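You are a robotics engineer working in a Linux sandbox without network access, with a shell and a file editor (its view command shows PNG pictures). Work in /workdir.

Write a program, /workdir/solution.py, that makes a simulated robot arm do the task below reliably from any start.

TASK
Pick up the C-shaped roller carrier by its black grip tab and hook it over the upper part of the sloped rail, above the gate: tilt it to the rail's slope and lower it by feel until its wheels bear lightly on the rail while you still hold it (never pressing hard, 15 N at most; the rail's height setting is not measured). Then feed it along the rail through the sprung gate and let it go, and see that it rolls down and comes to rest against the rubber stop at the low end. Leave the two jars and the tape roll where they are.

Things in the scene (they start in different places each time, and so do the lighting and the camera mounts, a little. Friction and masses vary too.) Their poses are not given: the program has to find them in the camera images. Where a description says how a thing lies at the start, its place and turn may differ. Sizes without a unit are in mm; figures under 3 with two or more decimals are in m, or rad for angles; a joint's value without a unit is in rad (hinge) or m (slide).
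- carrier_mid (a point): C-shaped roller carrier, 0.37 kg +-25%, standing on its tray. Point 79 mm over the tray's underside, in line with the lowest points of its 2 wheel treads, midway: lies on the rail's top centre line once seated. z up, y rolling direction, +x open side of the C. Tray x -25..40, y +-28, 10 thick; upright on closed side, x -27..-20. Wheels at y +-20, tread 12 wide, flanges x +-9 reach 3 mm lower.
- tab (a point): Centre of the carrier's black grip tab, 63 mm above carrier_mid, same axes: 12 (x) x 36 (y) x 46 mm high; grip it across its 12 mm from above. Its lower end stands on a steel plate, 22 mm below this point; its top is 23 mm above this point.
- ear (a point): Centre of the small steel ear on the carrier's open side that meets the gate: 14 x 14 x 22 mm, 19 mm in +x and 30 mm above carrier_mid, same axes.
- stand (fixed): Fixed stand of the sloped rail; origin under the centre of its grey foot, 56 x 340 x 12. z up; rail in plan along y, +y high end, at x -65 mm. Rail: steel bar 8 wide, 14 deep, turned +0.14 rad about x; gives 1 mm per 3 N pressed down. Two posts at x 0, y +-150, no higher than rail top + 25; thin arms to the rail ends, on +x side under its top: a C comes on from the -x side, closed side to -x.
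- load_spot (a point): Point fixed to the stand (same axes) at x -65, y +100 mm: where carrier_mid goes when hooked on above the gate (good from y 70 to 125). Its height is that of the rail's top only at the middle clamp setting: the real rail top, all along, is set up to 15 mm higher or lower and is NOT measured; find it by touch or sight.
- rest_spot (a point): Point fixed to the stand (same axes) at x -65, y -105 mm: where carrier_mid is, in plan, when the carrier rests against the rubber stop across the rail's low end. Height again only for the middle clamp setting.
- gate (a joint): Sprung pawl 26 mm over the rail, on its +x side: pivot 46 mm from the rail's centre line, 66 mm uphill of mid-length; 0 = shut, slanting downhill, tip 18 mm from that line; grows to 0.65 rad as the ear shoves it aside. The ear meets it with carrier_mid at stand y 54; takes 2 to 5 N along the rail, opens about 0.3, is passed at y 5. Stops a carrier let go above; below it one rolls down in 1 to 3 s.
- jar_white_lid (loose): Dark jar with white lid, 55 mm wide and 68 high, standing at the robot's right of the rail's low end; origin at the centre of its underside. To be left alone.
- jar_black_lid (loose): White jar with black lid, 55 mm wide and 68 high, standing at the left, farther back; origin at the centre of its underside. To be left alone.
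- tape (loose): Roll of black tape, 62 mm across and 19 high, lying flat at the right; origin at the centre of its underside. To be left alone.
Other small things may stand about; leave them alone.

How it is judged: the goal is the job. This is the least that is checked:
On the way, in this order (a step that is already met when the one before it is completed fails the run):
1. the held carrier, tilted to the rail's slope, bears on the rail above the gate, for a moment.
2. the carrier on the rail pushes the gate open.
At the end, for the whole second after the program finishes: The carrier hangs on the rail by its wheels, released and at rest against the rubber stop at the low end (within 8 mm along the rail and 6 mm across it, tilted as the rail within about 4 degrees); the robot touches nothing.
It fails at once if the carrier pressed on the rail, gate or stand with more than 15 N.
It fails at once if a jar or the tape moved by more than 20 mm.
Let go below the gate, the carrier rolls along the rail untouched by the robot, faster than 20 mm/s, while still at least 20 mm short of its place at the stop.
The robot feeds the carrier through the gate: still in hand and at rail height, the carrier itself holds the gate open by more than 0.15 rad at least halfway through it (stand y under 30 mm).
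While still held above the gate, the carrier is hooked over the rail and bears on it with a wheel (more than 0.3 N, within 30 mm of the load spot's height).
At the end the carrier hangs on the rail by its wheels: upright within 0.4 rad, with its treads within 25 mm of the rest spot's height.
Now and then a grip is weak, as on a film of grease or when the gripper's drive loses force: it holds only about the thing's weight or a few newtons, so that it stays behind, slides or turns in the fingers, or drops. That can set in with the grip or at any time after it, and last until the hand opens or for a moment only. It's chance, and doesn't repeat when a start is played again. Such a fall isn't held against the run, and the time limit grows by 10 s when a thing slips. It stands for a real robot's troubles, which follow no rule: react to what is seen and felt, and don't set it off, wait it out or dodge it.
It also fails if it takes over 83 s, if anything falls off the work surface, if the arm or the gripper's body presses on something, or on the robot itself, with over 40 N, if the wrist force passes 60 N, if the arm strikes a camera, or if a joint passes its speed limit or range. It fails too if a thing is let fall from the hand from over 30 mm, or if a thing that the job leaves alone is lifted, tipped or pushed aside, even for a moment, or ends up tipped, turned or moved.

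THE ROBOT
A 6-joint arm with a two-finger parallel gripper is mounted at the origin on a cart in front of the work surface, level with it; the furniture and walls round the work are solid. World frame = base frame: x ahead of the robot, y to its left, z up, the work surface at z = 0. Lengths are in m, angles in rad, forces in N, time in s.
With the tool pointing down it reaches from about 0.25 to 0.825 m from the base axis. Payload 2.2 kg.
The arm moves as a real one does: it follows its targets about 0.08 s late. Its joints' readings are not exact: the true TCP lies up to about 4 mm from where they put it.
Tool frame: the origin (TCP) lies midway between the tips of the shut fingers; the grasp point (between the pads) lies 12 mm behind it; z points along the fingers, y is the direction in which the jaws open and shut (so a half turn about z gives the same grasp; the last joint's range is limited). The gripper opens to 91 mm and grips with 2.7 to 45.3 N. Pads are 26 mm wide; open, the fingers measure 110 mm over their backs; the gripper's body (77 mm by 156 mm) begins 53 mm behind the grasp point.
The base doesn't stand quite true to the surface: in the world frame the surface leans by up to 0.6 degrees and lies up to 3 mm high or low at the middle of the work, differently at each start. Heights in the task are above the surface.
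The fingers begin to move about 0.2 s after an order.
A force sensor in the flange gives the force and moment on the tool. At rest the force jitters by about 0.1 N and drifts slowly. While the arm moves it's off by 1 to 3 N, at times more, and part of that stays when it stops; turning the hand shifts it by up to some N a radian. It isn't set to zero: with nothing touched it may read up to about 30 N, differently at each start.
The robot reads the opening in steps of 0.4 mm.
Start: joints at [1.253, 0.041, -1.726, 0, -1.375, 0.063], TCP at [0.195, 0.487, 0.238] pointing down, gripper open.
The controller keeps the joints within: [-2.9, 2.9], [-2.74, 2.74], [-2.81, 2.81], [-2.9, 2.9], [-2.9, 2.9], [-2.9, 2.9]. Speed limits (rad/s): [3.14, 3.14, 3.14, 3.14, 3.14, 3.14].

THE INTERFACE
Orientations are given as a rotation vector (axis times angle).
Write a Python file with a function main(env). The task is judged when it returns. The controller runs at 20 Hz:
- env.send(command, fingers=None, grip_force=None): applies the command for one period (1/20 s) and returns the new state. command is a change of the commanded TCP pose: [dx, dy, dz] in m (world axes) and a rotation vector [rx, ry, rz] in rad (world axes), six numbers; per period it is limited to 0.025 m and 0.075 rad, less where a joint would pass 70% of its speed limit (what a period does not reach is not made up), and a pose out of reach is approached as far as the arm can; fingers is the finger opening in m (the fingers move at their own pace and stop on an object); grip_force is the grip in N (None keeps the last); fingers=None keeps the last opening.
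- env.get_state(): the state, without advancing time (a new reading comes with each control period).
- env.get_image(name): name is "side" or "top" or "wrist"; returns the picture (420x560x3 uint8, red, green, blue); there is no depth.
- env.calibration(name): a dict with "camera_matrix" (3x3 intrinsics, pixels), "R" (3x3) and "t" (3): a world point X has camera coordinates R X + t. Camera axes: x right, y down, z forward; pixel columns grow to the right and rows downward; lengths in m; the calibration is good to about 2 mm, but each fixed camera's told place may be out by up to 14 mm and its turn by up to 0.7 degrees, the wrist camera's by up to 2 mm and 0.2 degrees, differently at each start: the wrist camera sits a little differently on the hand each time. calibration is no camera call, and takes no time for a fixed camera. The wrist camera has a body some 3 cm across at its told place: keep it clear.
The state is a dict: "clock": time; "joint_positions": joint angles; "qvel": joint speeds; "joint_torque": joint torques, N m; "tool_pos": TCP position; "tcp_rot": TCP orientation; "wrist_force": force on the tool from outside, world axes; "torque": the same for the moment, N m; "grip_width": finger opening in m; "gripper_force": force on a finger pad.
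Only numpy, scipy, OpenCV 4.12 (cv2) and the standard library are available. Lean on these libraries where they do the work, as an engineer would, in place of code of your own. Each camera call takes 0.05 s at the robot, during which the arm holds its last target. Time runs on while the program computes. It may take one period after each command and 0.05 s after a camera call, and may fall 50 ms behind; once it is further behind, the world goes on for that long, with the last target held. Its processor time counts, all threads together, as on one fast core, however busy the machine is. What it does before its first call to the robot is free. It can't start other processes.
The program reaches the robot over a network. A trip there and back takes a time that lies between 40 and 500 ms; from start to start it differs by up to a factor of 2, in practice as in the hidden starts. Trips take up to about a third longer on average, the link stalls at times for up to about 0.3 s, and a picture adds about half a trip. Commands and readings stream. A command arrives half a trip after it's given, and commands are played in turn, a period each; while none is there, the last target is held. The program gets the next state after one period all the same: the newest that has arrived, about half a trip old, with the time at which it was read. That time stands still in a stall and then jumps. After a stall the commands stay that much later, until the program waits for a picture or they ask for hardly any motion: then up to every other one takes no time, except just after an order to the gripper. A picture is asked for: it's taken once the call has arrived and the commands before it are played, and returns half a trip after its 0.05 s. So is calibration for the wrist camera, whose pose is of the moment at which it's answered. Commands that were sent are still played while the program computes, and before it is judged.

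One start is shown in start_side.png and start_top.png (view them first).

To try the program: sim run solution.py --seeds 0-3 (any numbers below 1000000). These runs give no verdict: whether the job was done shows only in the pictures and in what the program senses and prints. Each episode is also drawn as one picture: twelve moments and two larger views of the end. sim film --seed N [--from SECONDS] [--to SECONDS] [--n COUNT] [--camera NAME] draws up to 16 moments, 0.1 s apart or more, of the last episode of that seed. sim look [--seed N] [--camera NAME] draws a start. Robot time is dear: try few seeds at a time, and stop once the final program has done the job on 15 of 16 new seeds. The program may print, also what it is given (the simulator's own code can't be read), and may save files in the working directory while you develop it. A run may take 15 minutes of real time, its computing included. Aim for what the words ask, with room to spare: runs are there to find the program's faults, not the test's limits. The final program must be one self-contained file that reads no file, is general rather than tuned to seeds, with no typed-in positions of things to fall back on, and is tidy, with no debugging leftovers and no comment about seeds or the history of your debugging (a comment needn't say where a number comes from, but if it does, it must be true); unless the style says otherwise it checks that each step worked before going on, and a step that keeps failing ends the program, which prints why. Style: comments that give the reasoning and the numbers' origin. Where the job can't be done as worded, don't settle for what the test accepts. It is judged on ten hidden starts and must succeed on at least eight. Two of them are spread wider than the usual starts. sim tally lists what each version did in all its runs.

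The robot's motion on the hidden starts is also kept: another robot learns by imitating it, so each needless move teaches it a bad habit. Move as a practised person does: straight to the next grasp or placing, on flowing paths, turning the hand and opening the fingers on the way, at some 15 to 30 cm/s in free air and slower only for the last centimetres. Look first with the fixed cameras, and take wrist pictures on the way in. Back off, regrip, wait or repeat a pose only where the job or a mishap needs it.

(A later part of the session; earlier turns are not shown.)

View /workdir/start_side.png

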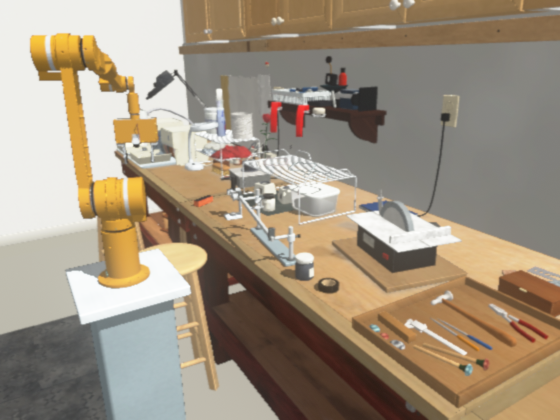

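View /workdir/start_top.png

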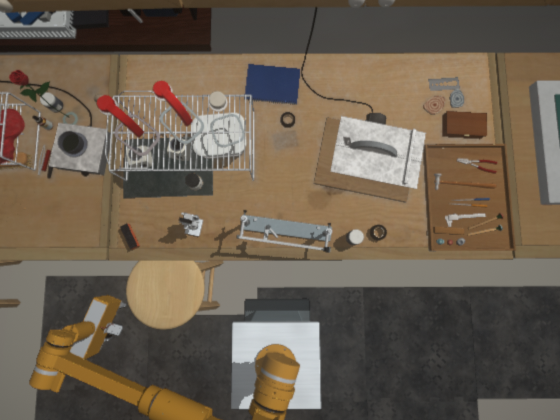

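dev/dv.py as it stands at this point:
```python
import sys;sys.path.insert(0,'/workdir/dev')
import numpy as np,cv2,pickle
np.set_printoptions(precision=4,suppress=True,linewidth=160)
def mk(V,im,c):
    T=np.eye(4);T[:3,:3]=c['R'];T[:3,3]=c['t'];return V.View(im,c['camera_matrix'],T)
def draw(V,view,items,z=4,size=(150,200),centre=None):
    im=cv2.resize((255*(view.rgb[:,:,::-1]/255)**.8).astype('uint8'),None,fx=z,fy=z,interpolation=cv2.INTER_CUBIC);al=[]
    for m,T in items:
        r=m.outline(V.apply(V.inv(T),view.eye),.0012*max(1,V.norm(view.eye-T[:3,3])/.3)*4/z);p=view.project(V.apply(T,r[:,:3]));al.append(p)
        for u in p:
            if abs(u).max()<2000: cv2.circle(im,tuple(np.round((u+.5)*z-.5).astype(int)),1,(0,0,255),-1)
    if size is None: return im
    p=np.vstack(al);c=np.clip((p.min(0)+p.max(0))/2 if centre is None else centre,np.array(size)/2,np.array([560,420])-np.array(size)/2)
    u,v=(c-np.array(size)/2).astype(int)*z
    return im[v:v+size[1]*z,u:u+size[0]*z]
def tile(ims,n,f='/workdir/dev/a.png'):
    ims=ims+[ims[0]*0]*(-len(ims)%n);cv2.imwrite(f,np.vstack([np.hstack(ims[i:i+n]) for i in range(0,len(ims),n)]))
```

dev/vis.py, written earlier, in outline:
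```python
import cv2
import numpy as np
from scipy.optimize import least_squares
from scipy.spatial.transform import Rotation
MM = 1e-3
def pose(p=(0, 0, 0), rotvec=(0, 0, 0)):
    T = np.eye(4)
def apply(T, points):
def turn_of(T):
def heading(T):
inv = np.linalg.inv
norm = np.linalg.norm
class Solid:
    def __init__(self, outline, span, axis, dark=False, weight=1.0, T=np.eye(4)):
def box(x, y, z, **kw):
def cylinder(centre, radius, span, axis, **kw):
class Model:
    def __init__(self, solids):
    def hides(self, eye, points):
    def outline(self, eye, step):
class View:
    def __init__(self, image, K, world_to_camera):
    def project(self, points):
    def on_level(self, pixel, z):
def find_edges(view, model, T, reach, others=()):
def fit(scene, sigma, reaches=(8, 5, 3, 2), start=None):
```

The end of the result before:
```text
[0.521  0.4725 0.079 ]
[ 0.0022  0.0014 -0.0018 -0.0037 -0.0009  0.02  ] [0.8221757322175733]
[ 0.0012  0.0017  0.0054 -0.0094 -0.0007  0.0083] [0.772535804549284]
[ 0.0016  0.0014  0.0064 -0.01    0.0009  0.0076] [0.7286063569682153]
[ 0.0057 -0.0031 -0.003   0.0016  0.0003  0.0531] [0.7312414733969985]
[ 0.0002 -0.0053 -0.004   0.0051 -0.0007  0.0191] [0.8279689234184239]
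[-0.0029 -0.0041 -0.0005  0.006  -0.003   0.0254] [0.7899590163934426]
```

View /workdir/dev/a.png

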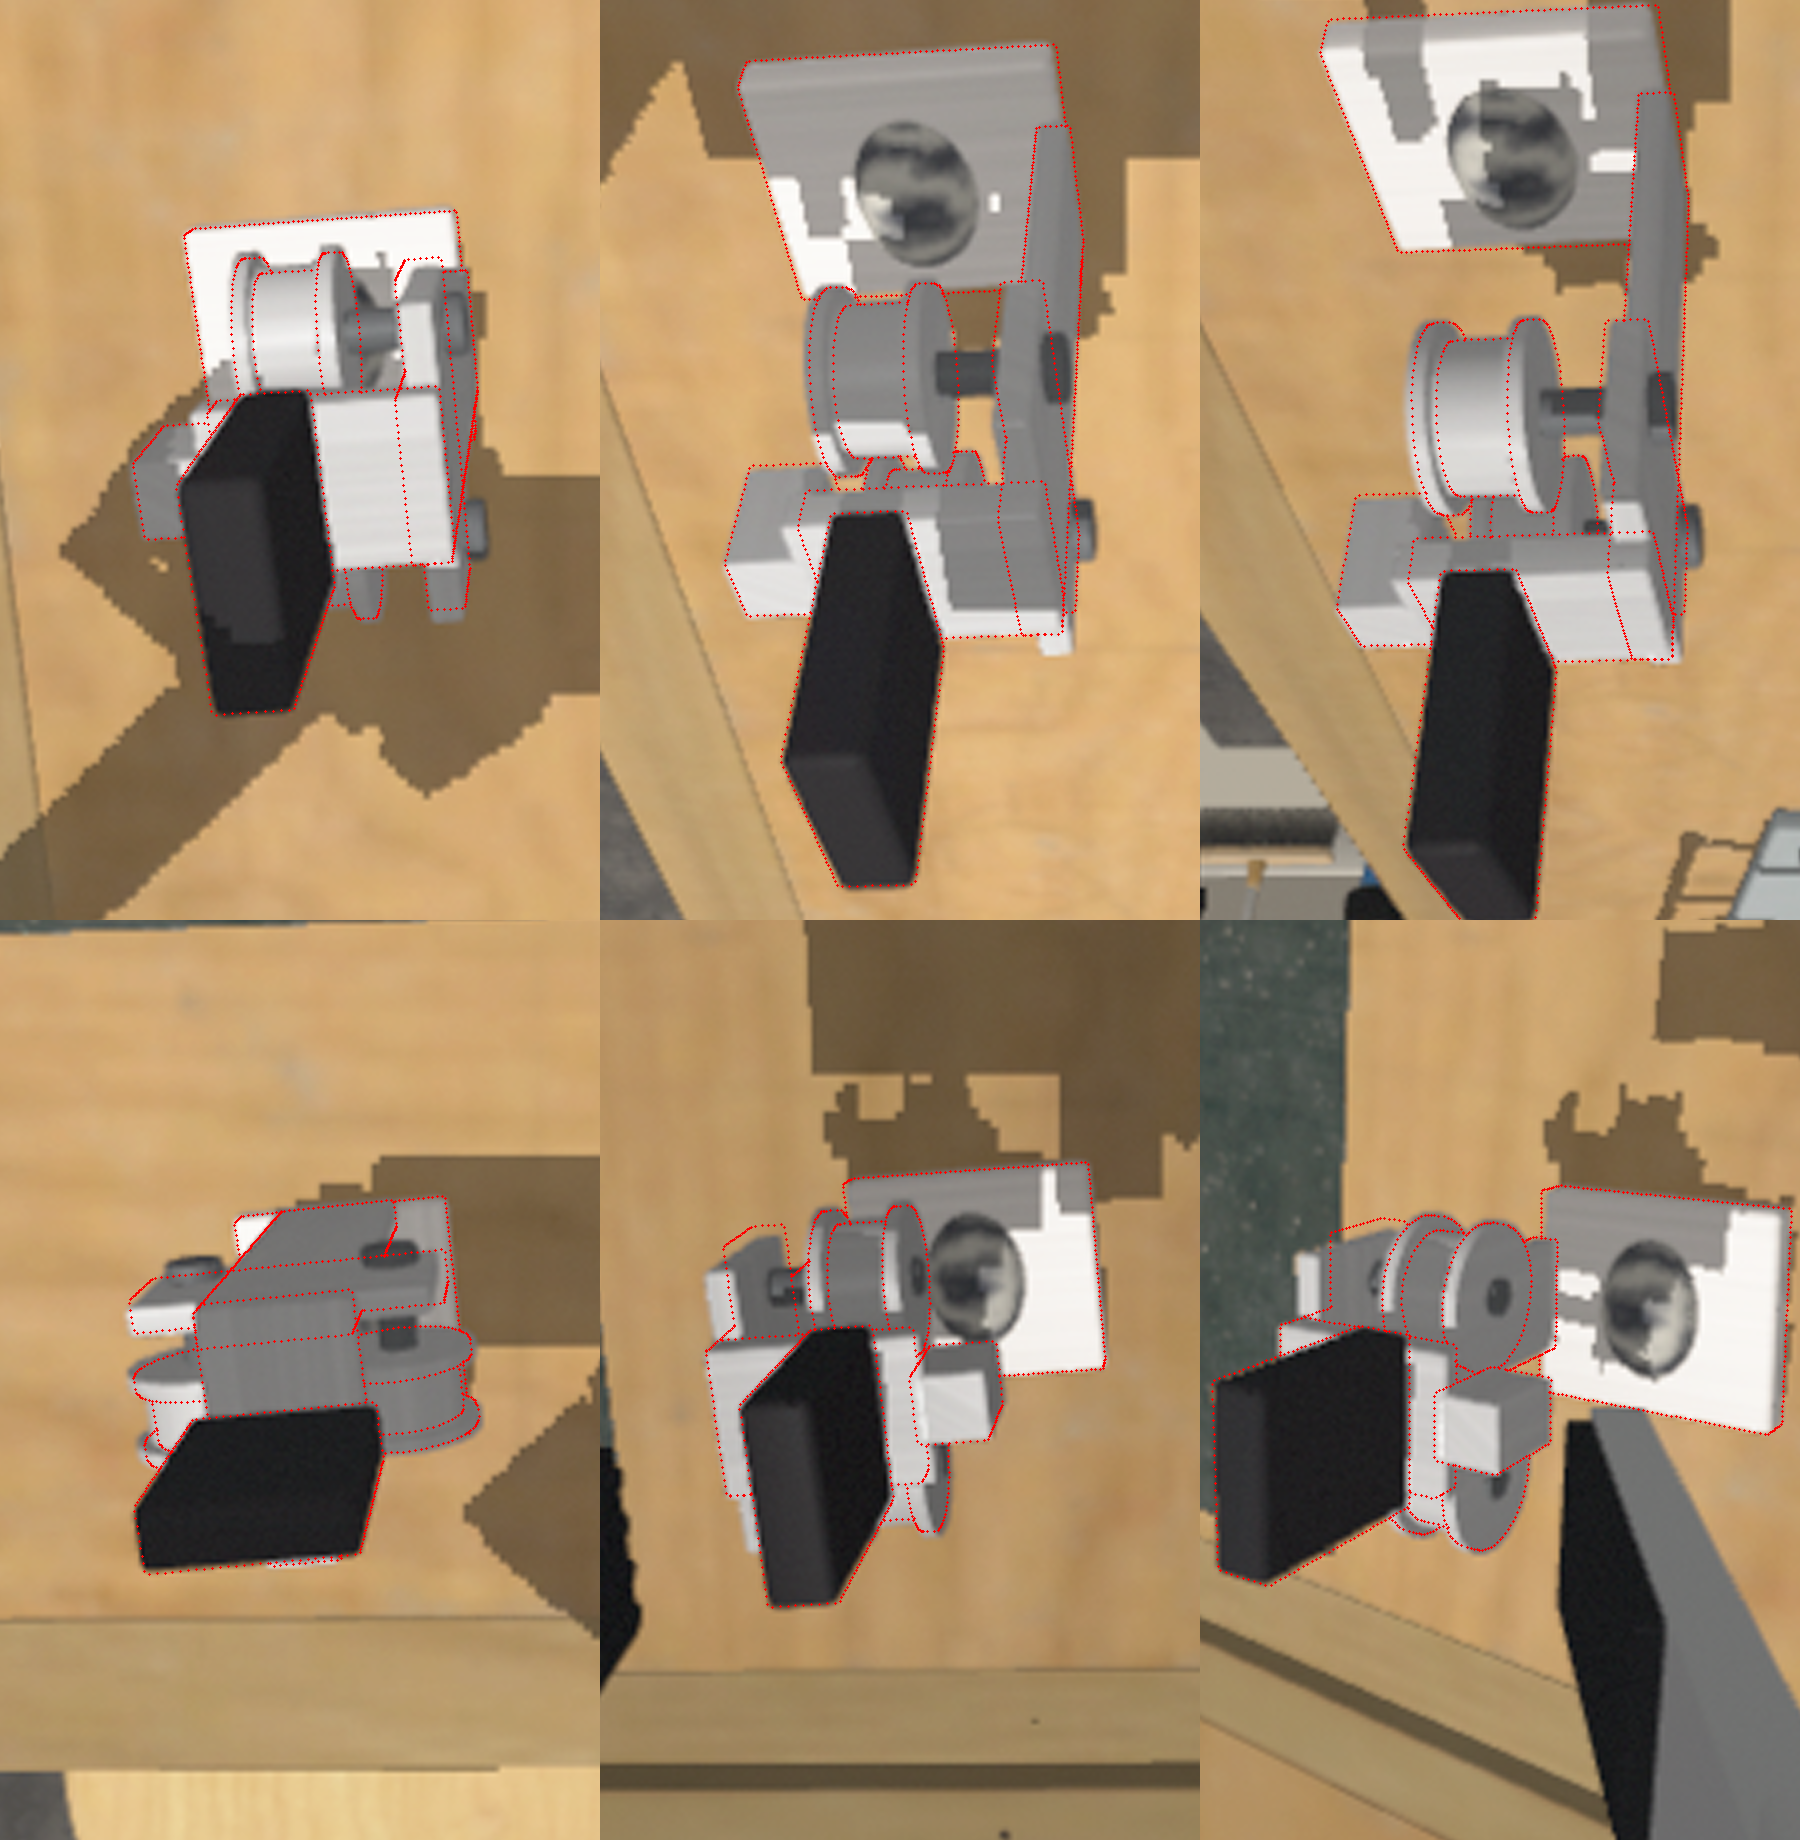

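```bash
cd /workdir/dev; cat > m2.py <<'E'
from dv import *
import vis as V
from vis import *
l,s=pickle.load(open('/workdir/dev/p1.pkl','rb'))
vs=[mk(V,x[0],x[1]) for x in s]
F=Model([box((-28,28),(-170,170),(0,12))])
v=vs[16];a=[v.on_level(p,.012) for p in [(133,110),(129,146)]];b=v.on_level((1470-1120,576-420),.012)
d=a[0]-b;yaw=np.arctan2(d[1],d[0])-np.pi/2
T0=pose((a[0]+a[1])/2-[0,0,.012],(0,0,yaw))@pose((0,-.17,0));print(T0[:3,3],yaw)
def tri(obs):
    A=0;B=0
    for i,p in obs:
        r=vs[i].on_level(p,0)-vs[i].eye;r/=norm(r);M=np.eye(3)-np.outer(r,r);A=A+M;B=B+M@vs[i].eye
    return apply(inv(T0),np.linalg.solve(A,B))*1e3
print('cap',tri([(11,(236,258)),(12,(204,296)),(14,(226,320)),(16,(86,189))]))
print('pivot',tri([(11,(201,140)),(12,(150,160)),(13,(219,327)),(14,(193,201)),(16,(179,163))]))
print('tip',tri([(11,(243,105)),(12,(205,116)),(13,(263,289)),(14,(233,171)),(16,(206,194))]))
print('post hi',tri([(11,(168,232)),(12,(123,261)),(14,(188,278)),(16,(104,130))]))
print('post lo',tri([(13,(244,29)),(15,(232,128)),(16,(351,174))]))
print('stop',tri([(13,(338,42)),(15,(287,148)),(16,(346,229))]))
ims=[]
for i in range(11,17):
    q,sh=fit(lambda q:[(vs[i],F,T0@pose(q[:3],q[3:]),[])],[.01,.01,.005,.005,.005,.1],(8,5,3,2,2));print(q,sh)
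    ims.append(draw(V,vs[i],[(F,T0@pose(q[:3],q[3:]))],z=2,size=(320,420),centre=(230,210)))
tile(ims,3)
E
python3 m2.py
```

View /workdir/dev/a.png

```text
[ 0.5662 -0.0923  0.    ] -0.1556217691427919
cap [-63.0065 158.0826 186.0594]
pivot [-15.7298  62.4608 192.0588]
tip [-44.2677  29.3268 182.9973]
post hi [  2.4979 152.5906 165.2483]
post lo [   5.9279 -148.0527  126.2194]
stop [ -61.8573 -150.1731  150.6266]
[ 0.0052  0.0037 -0.0071 -0.0003 -0.0003  0.01  ] [0.890625]
[ 0.0058  0.0066 -0.0067 -0.0005 -0.0001  0.009 ] [0.8076923076923077]
[ 0.0033  0.0024 -0.0012  0.0017  0.0001  0.0117] [0.8534031413612565]
[ 0.009   0.006  -0.0108  0.0004  0.0016  0.0076] [0.8481012658227848]
[ 0.0092  0.0037 -0.0063  0.0014  0.0016  0.01  ] [0.8524590163934426]
[ 0.0015  0.0024 -0.0038 -0.      0.0009  0.0111] [0.9047619047619048]
```

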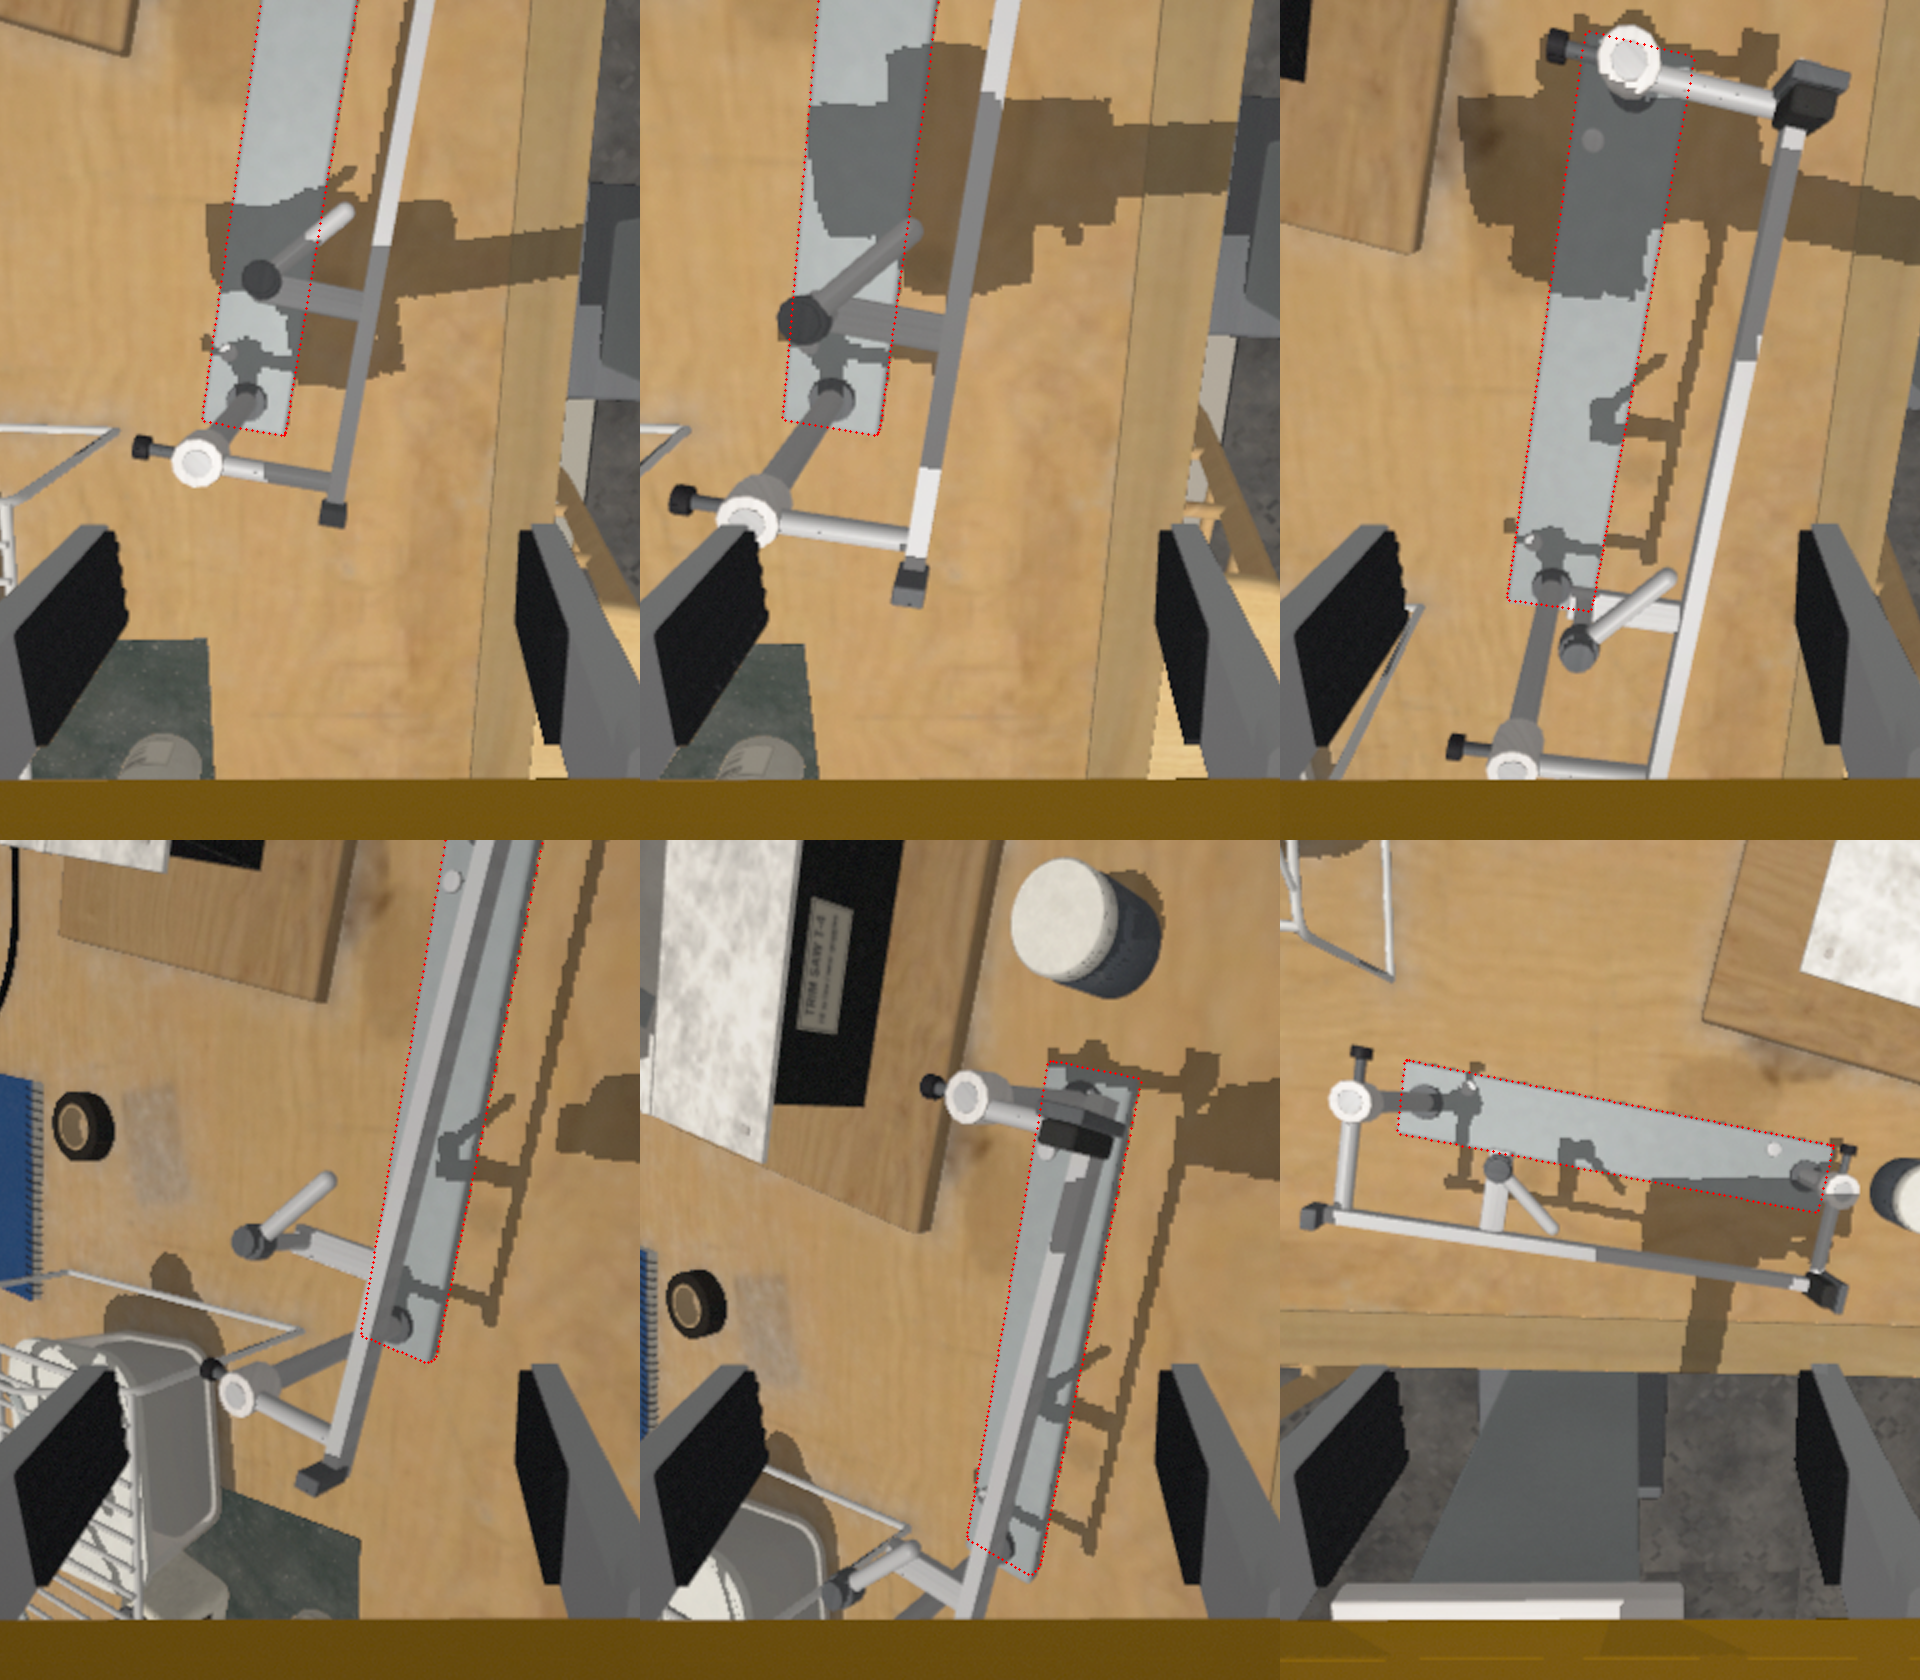

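```bash
cd /workdir/dev; cat > m3.py <<'E'
from dv import *
import vis as V
from vis import *
l,s=pickle.load(open('/workdir/dev/p1.pkl','rb'))
vs=[mk(V,x[0],x[1]) for x in s]
F=Model([box((-28,28),(-170,170),(0,12))])
T0=pose((.5662,-.0923,0),(0,0,-.1556))@pose((.005,.003,-.005),(0,0,.01))
D=dict(by0=58,by1=74,bz0=-14,bz1=-6,bx=52,pr=7.5,pz=40,py=66,gr=4,gl=48,ga=.63,gz=26,sw=11,s0=-153,s1=-137,sz=30,cw=5,c0=156,c1=166,cz=20,ay=150,az=-10,ar=5,kr=12,k0=-22,k1=4,r=7)
def rail(by0,by1,bz0,bz1,bx,pr,pz,py,gr,gl,ga,gz,sw,s0,s1,sz,cw,c0,c1,cz,ay,az,ar,kr,k0,k1,r,w=.3):
    S=[box((-4,4),(-150,160),(-14,0)),box((4,bx),(by0,by1),(bz0,bz1),weight=w),cylinder((46,py),pr,(20,pz),2,weight=w),
     cylinder((0,0),gr,(-gl,0),1,weight=w,T=pose((.046,py*MM,gz*MM),(0,0,-ga))),
     box((-sw,sw),(s0,s1),(0,sz),dark=True,weight=w),box((-cw,cw),(c0,c1),(0,cz),weight=w)]
    for y in(-ay,ay):
        T=pose((0,y*MM,0),(-.14,0,0))
        S+=[cylinder((0,az),ar,(4,55),0,T=T,weight=w),cylinder((65,0),kr,(k0,k1),2,T=T,weight=w),cylinder((65,0),r,(-90,k0),2,T=T,weight=w)]
    return Model(S)
def sc(i,M):
    def f(q):
        T=T0@pose(q[:3],q[3:6]);R=T@pose((-.065,0,.15+q[6]),(.14,0,0));return [(vs[i],F,T,[(M,R)]),(vs[i],M,R,[])]
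    return f
Q={}
def score(D):
    M=rail(**D);a=n=0
    for i in Q:
        v,_,R,_=sc(i,M)(Q[i])[1];f=find_edges(v,M,R,3);m=((v.project(apply(R,f[0]))-f[2])*f[1]).sum(1);a+=(f[4]*(np.exp(-m*m/2)-.4)).sum()
    return a
for it in range(4):
    M=rail(**D,w=.05 if it==0 else .3)
    for i in range(11,17):
        Q[i],sh=fit(sc(i,M),[.01,.01,.005,.005,.005,.1,.01],(8,5,3,2,2),Q.get(i))
        if it==3:print(Q[i],sh)
    if it==3:break
    for k in D:
        st=.02 if k=='ga' else .5 if k in('pr','gr','ar','kr','r','cw') else 1
        D[k]=max([D[k]+st*j for j in (0,-1,1,-2,2,-3,3,-5,5) if st!=.5 or abs(j)<4],key=lambda x:score({**D,k:x}))
    print(D)
tile([draw(V,vs[i],[e[1:3] for e in sc(i,M)(Q[i])],z=2,size=(320,420),centre=(230,210)) for i in Q],3)
E
python3 m3.py
```

View /workdir/dev/a.png

```text
{'by0': 58, 'by1': 71, 'bz0': -11, 'bz1': -4, 'bx': 53, 'pr': 6.0, 'pz': 35, 'py': 66, 'gr': 4.0, 'gl': 48, 'ga': 0.65, 'gz': 28, 'sw': 13, 's0': -154, 's1': -138, 'sz': 32, 'cw': 6.0, 'c0': 157, 'c1': 164, 'cz': 17, 'ay': 150, 'az': -9, 'ar': 5.0, 'kr': 12.0, 'k0': -24, 'k1': -1, 'r': 7.0}
{'by0': 58, 'by1': 71, 'bz0': -10, 'bz1': -4, 'bx': 51, 'pr': 6.5, 'pz': 34, 'py': 66, 'gr': 3.5, 'gl': 48, 'ga': 0.65, 'gz': 28, 'sw': 12, 's0': -154, 's1': -138, 'sz': 35, 'cw': 6.0, 'c0': 157, 'c1': 165, 'cz': 16, 'ay': 150, 'az': -9, 'ar': 5.0, 'kr': 11.5, 'k0': -24, 'k1': -4, 'r': 7.0}
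{'by0': 58, 'by1': 71, 'bz0': -11, 'bz1': -3, 'bx': 51, 'pr': 6.5, 'pz': 35, 'py': 66, 'gr': 4.0, 'gl': 48, 'ga': 0.67, 'gz': 28, 'sw': 12, 's0': -154, 's1': -138, 'sz': 40, 'cw': 6.0, 'c0': 157, 'c1': 165, 'cz': 16, 'ay': 150, 'az': -9, 'ar': 5.0, 'kr': 11.5, 'k0': -24, 'k1': -4, 'r': 7.0}
[ 0.      0.0005 -0.0013  0.0008 -0.0051 -0.0001  0.0054] [0.9568965517241379, 0.8709198813056379]
[ 0.0002  0.0019  0.0013  0.0038 -0.0039  0.0006  0.0034] [0.9122807017543859, 0.8736625514403292]
[-0.0017 -0.0002  0.0036  0.0015 -0.0021  0.0019  0.0022] [0.92, 0.8013609850939727]
[ 0.0024  0.0021 -0.003   0.0015 -0.0017 -0.0011  0.0028] [0.9496402877697842, 0.672951135051943]
[ 0.0037  0.0006 -0.0005  0.0041 -0.002   0.0011 -0.0163] [0.926829268292683, 0.38789888106092]
[-0.0036 -0.0003  0.0005  0.0011  0.003   0.0019  0.0038] [0.9428571428571428, 0.8482456140350878]
/workdir/dev/vis.py:95: RuntimeWarning: invalid value encountered in divide
  rows.append(np.c_[a[k] + d[k] * share[:, None], (d / norm(d, axis=1)[:, None])[k],
```

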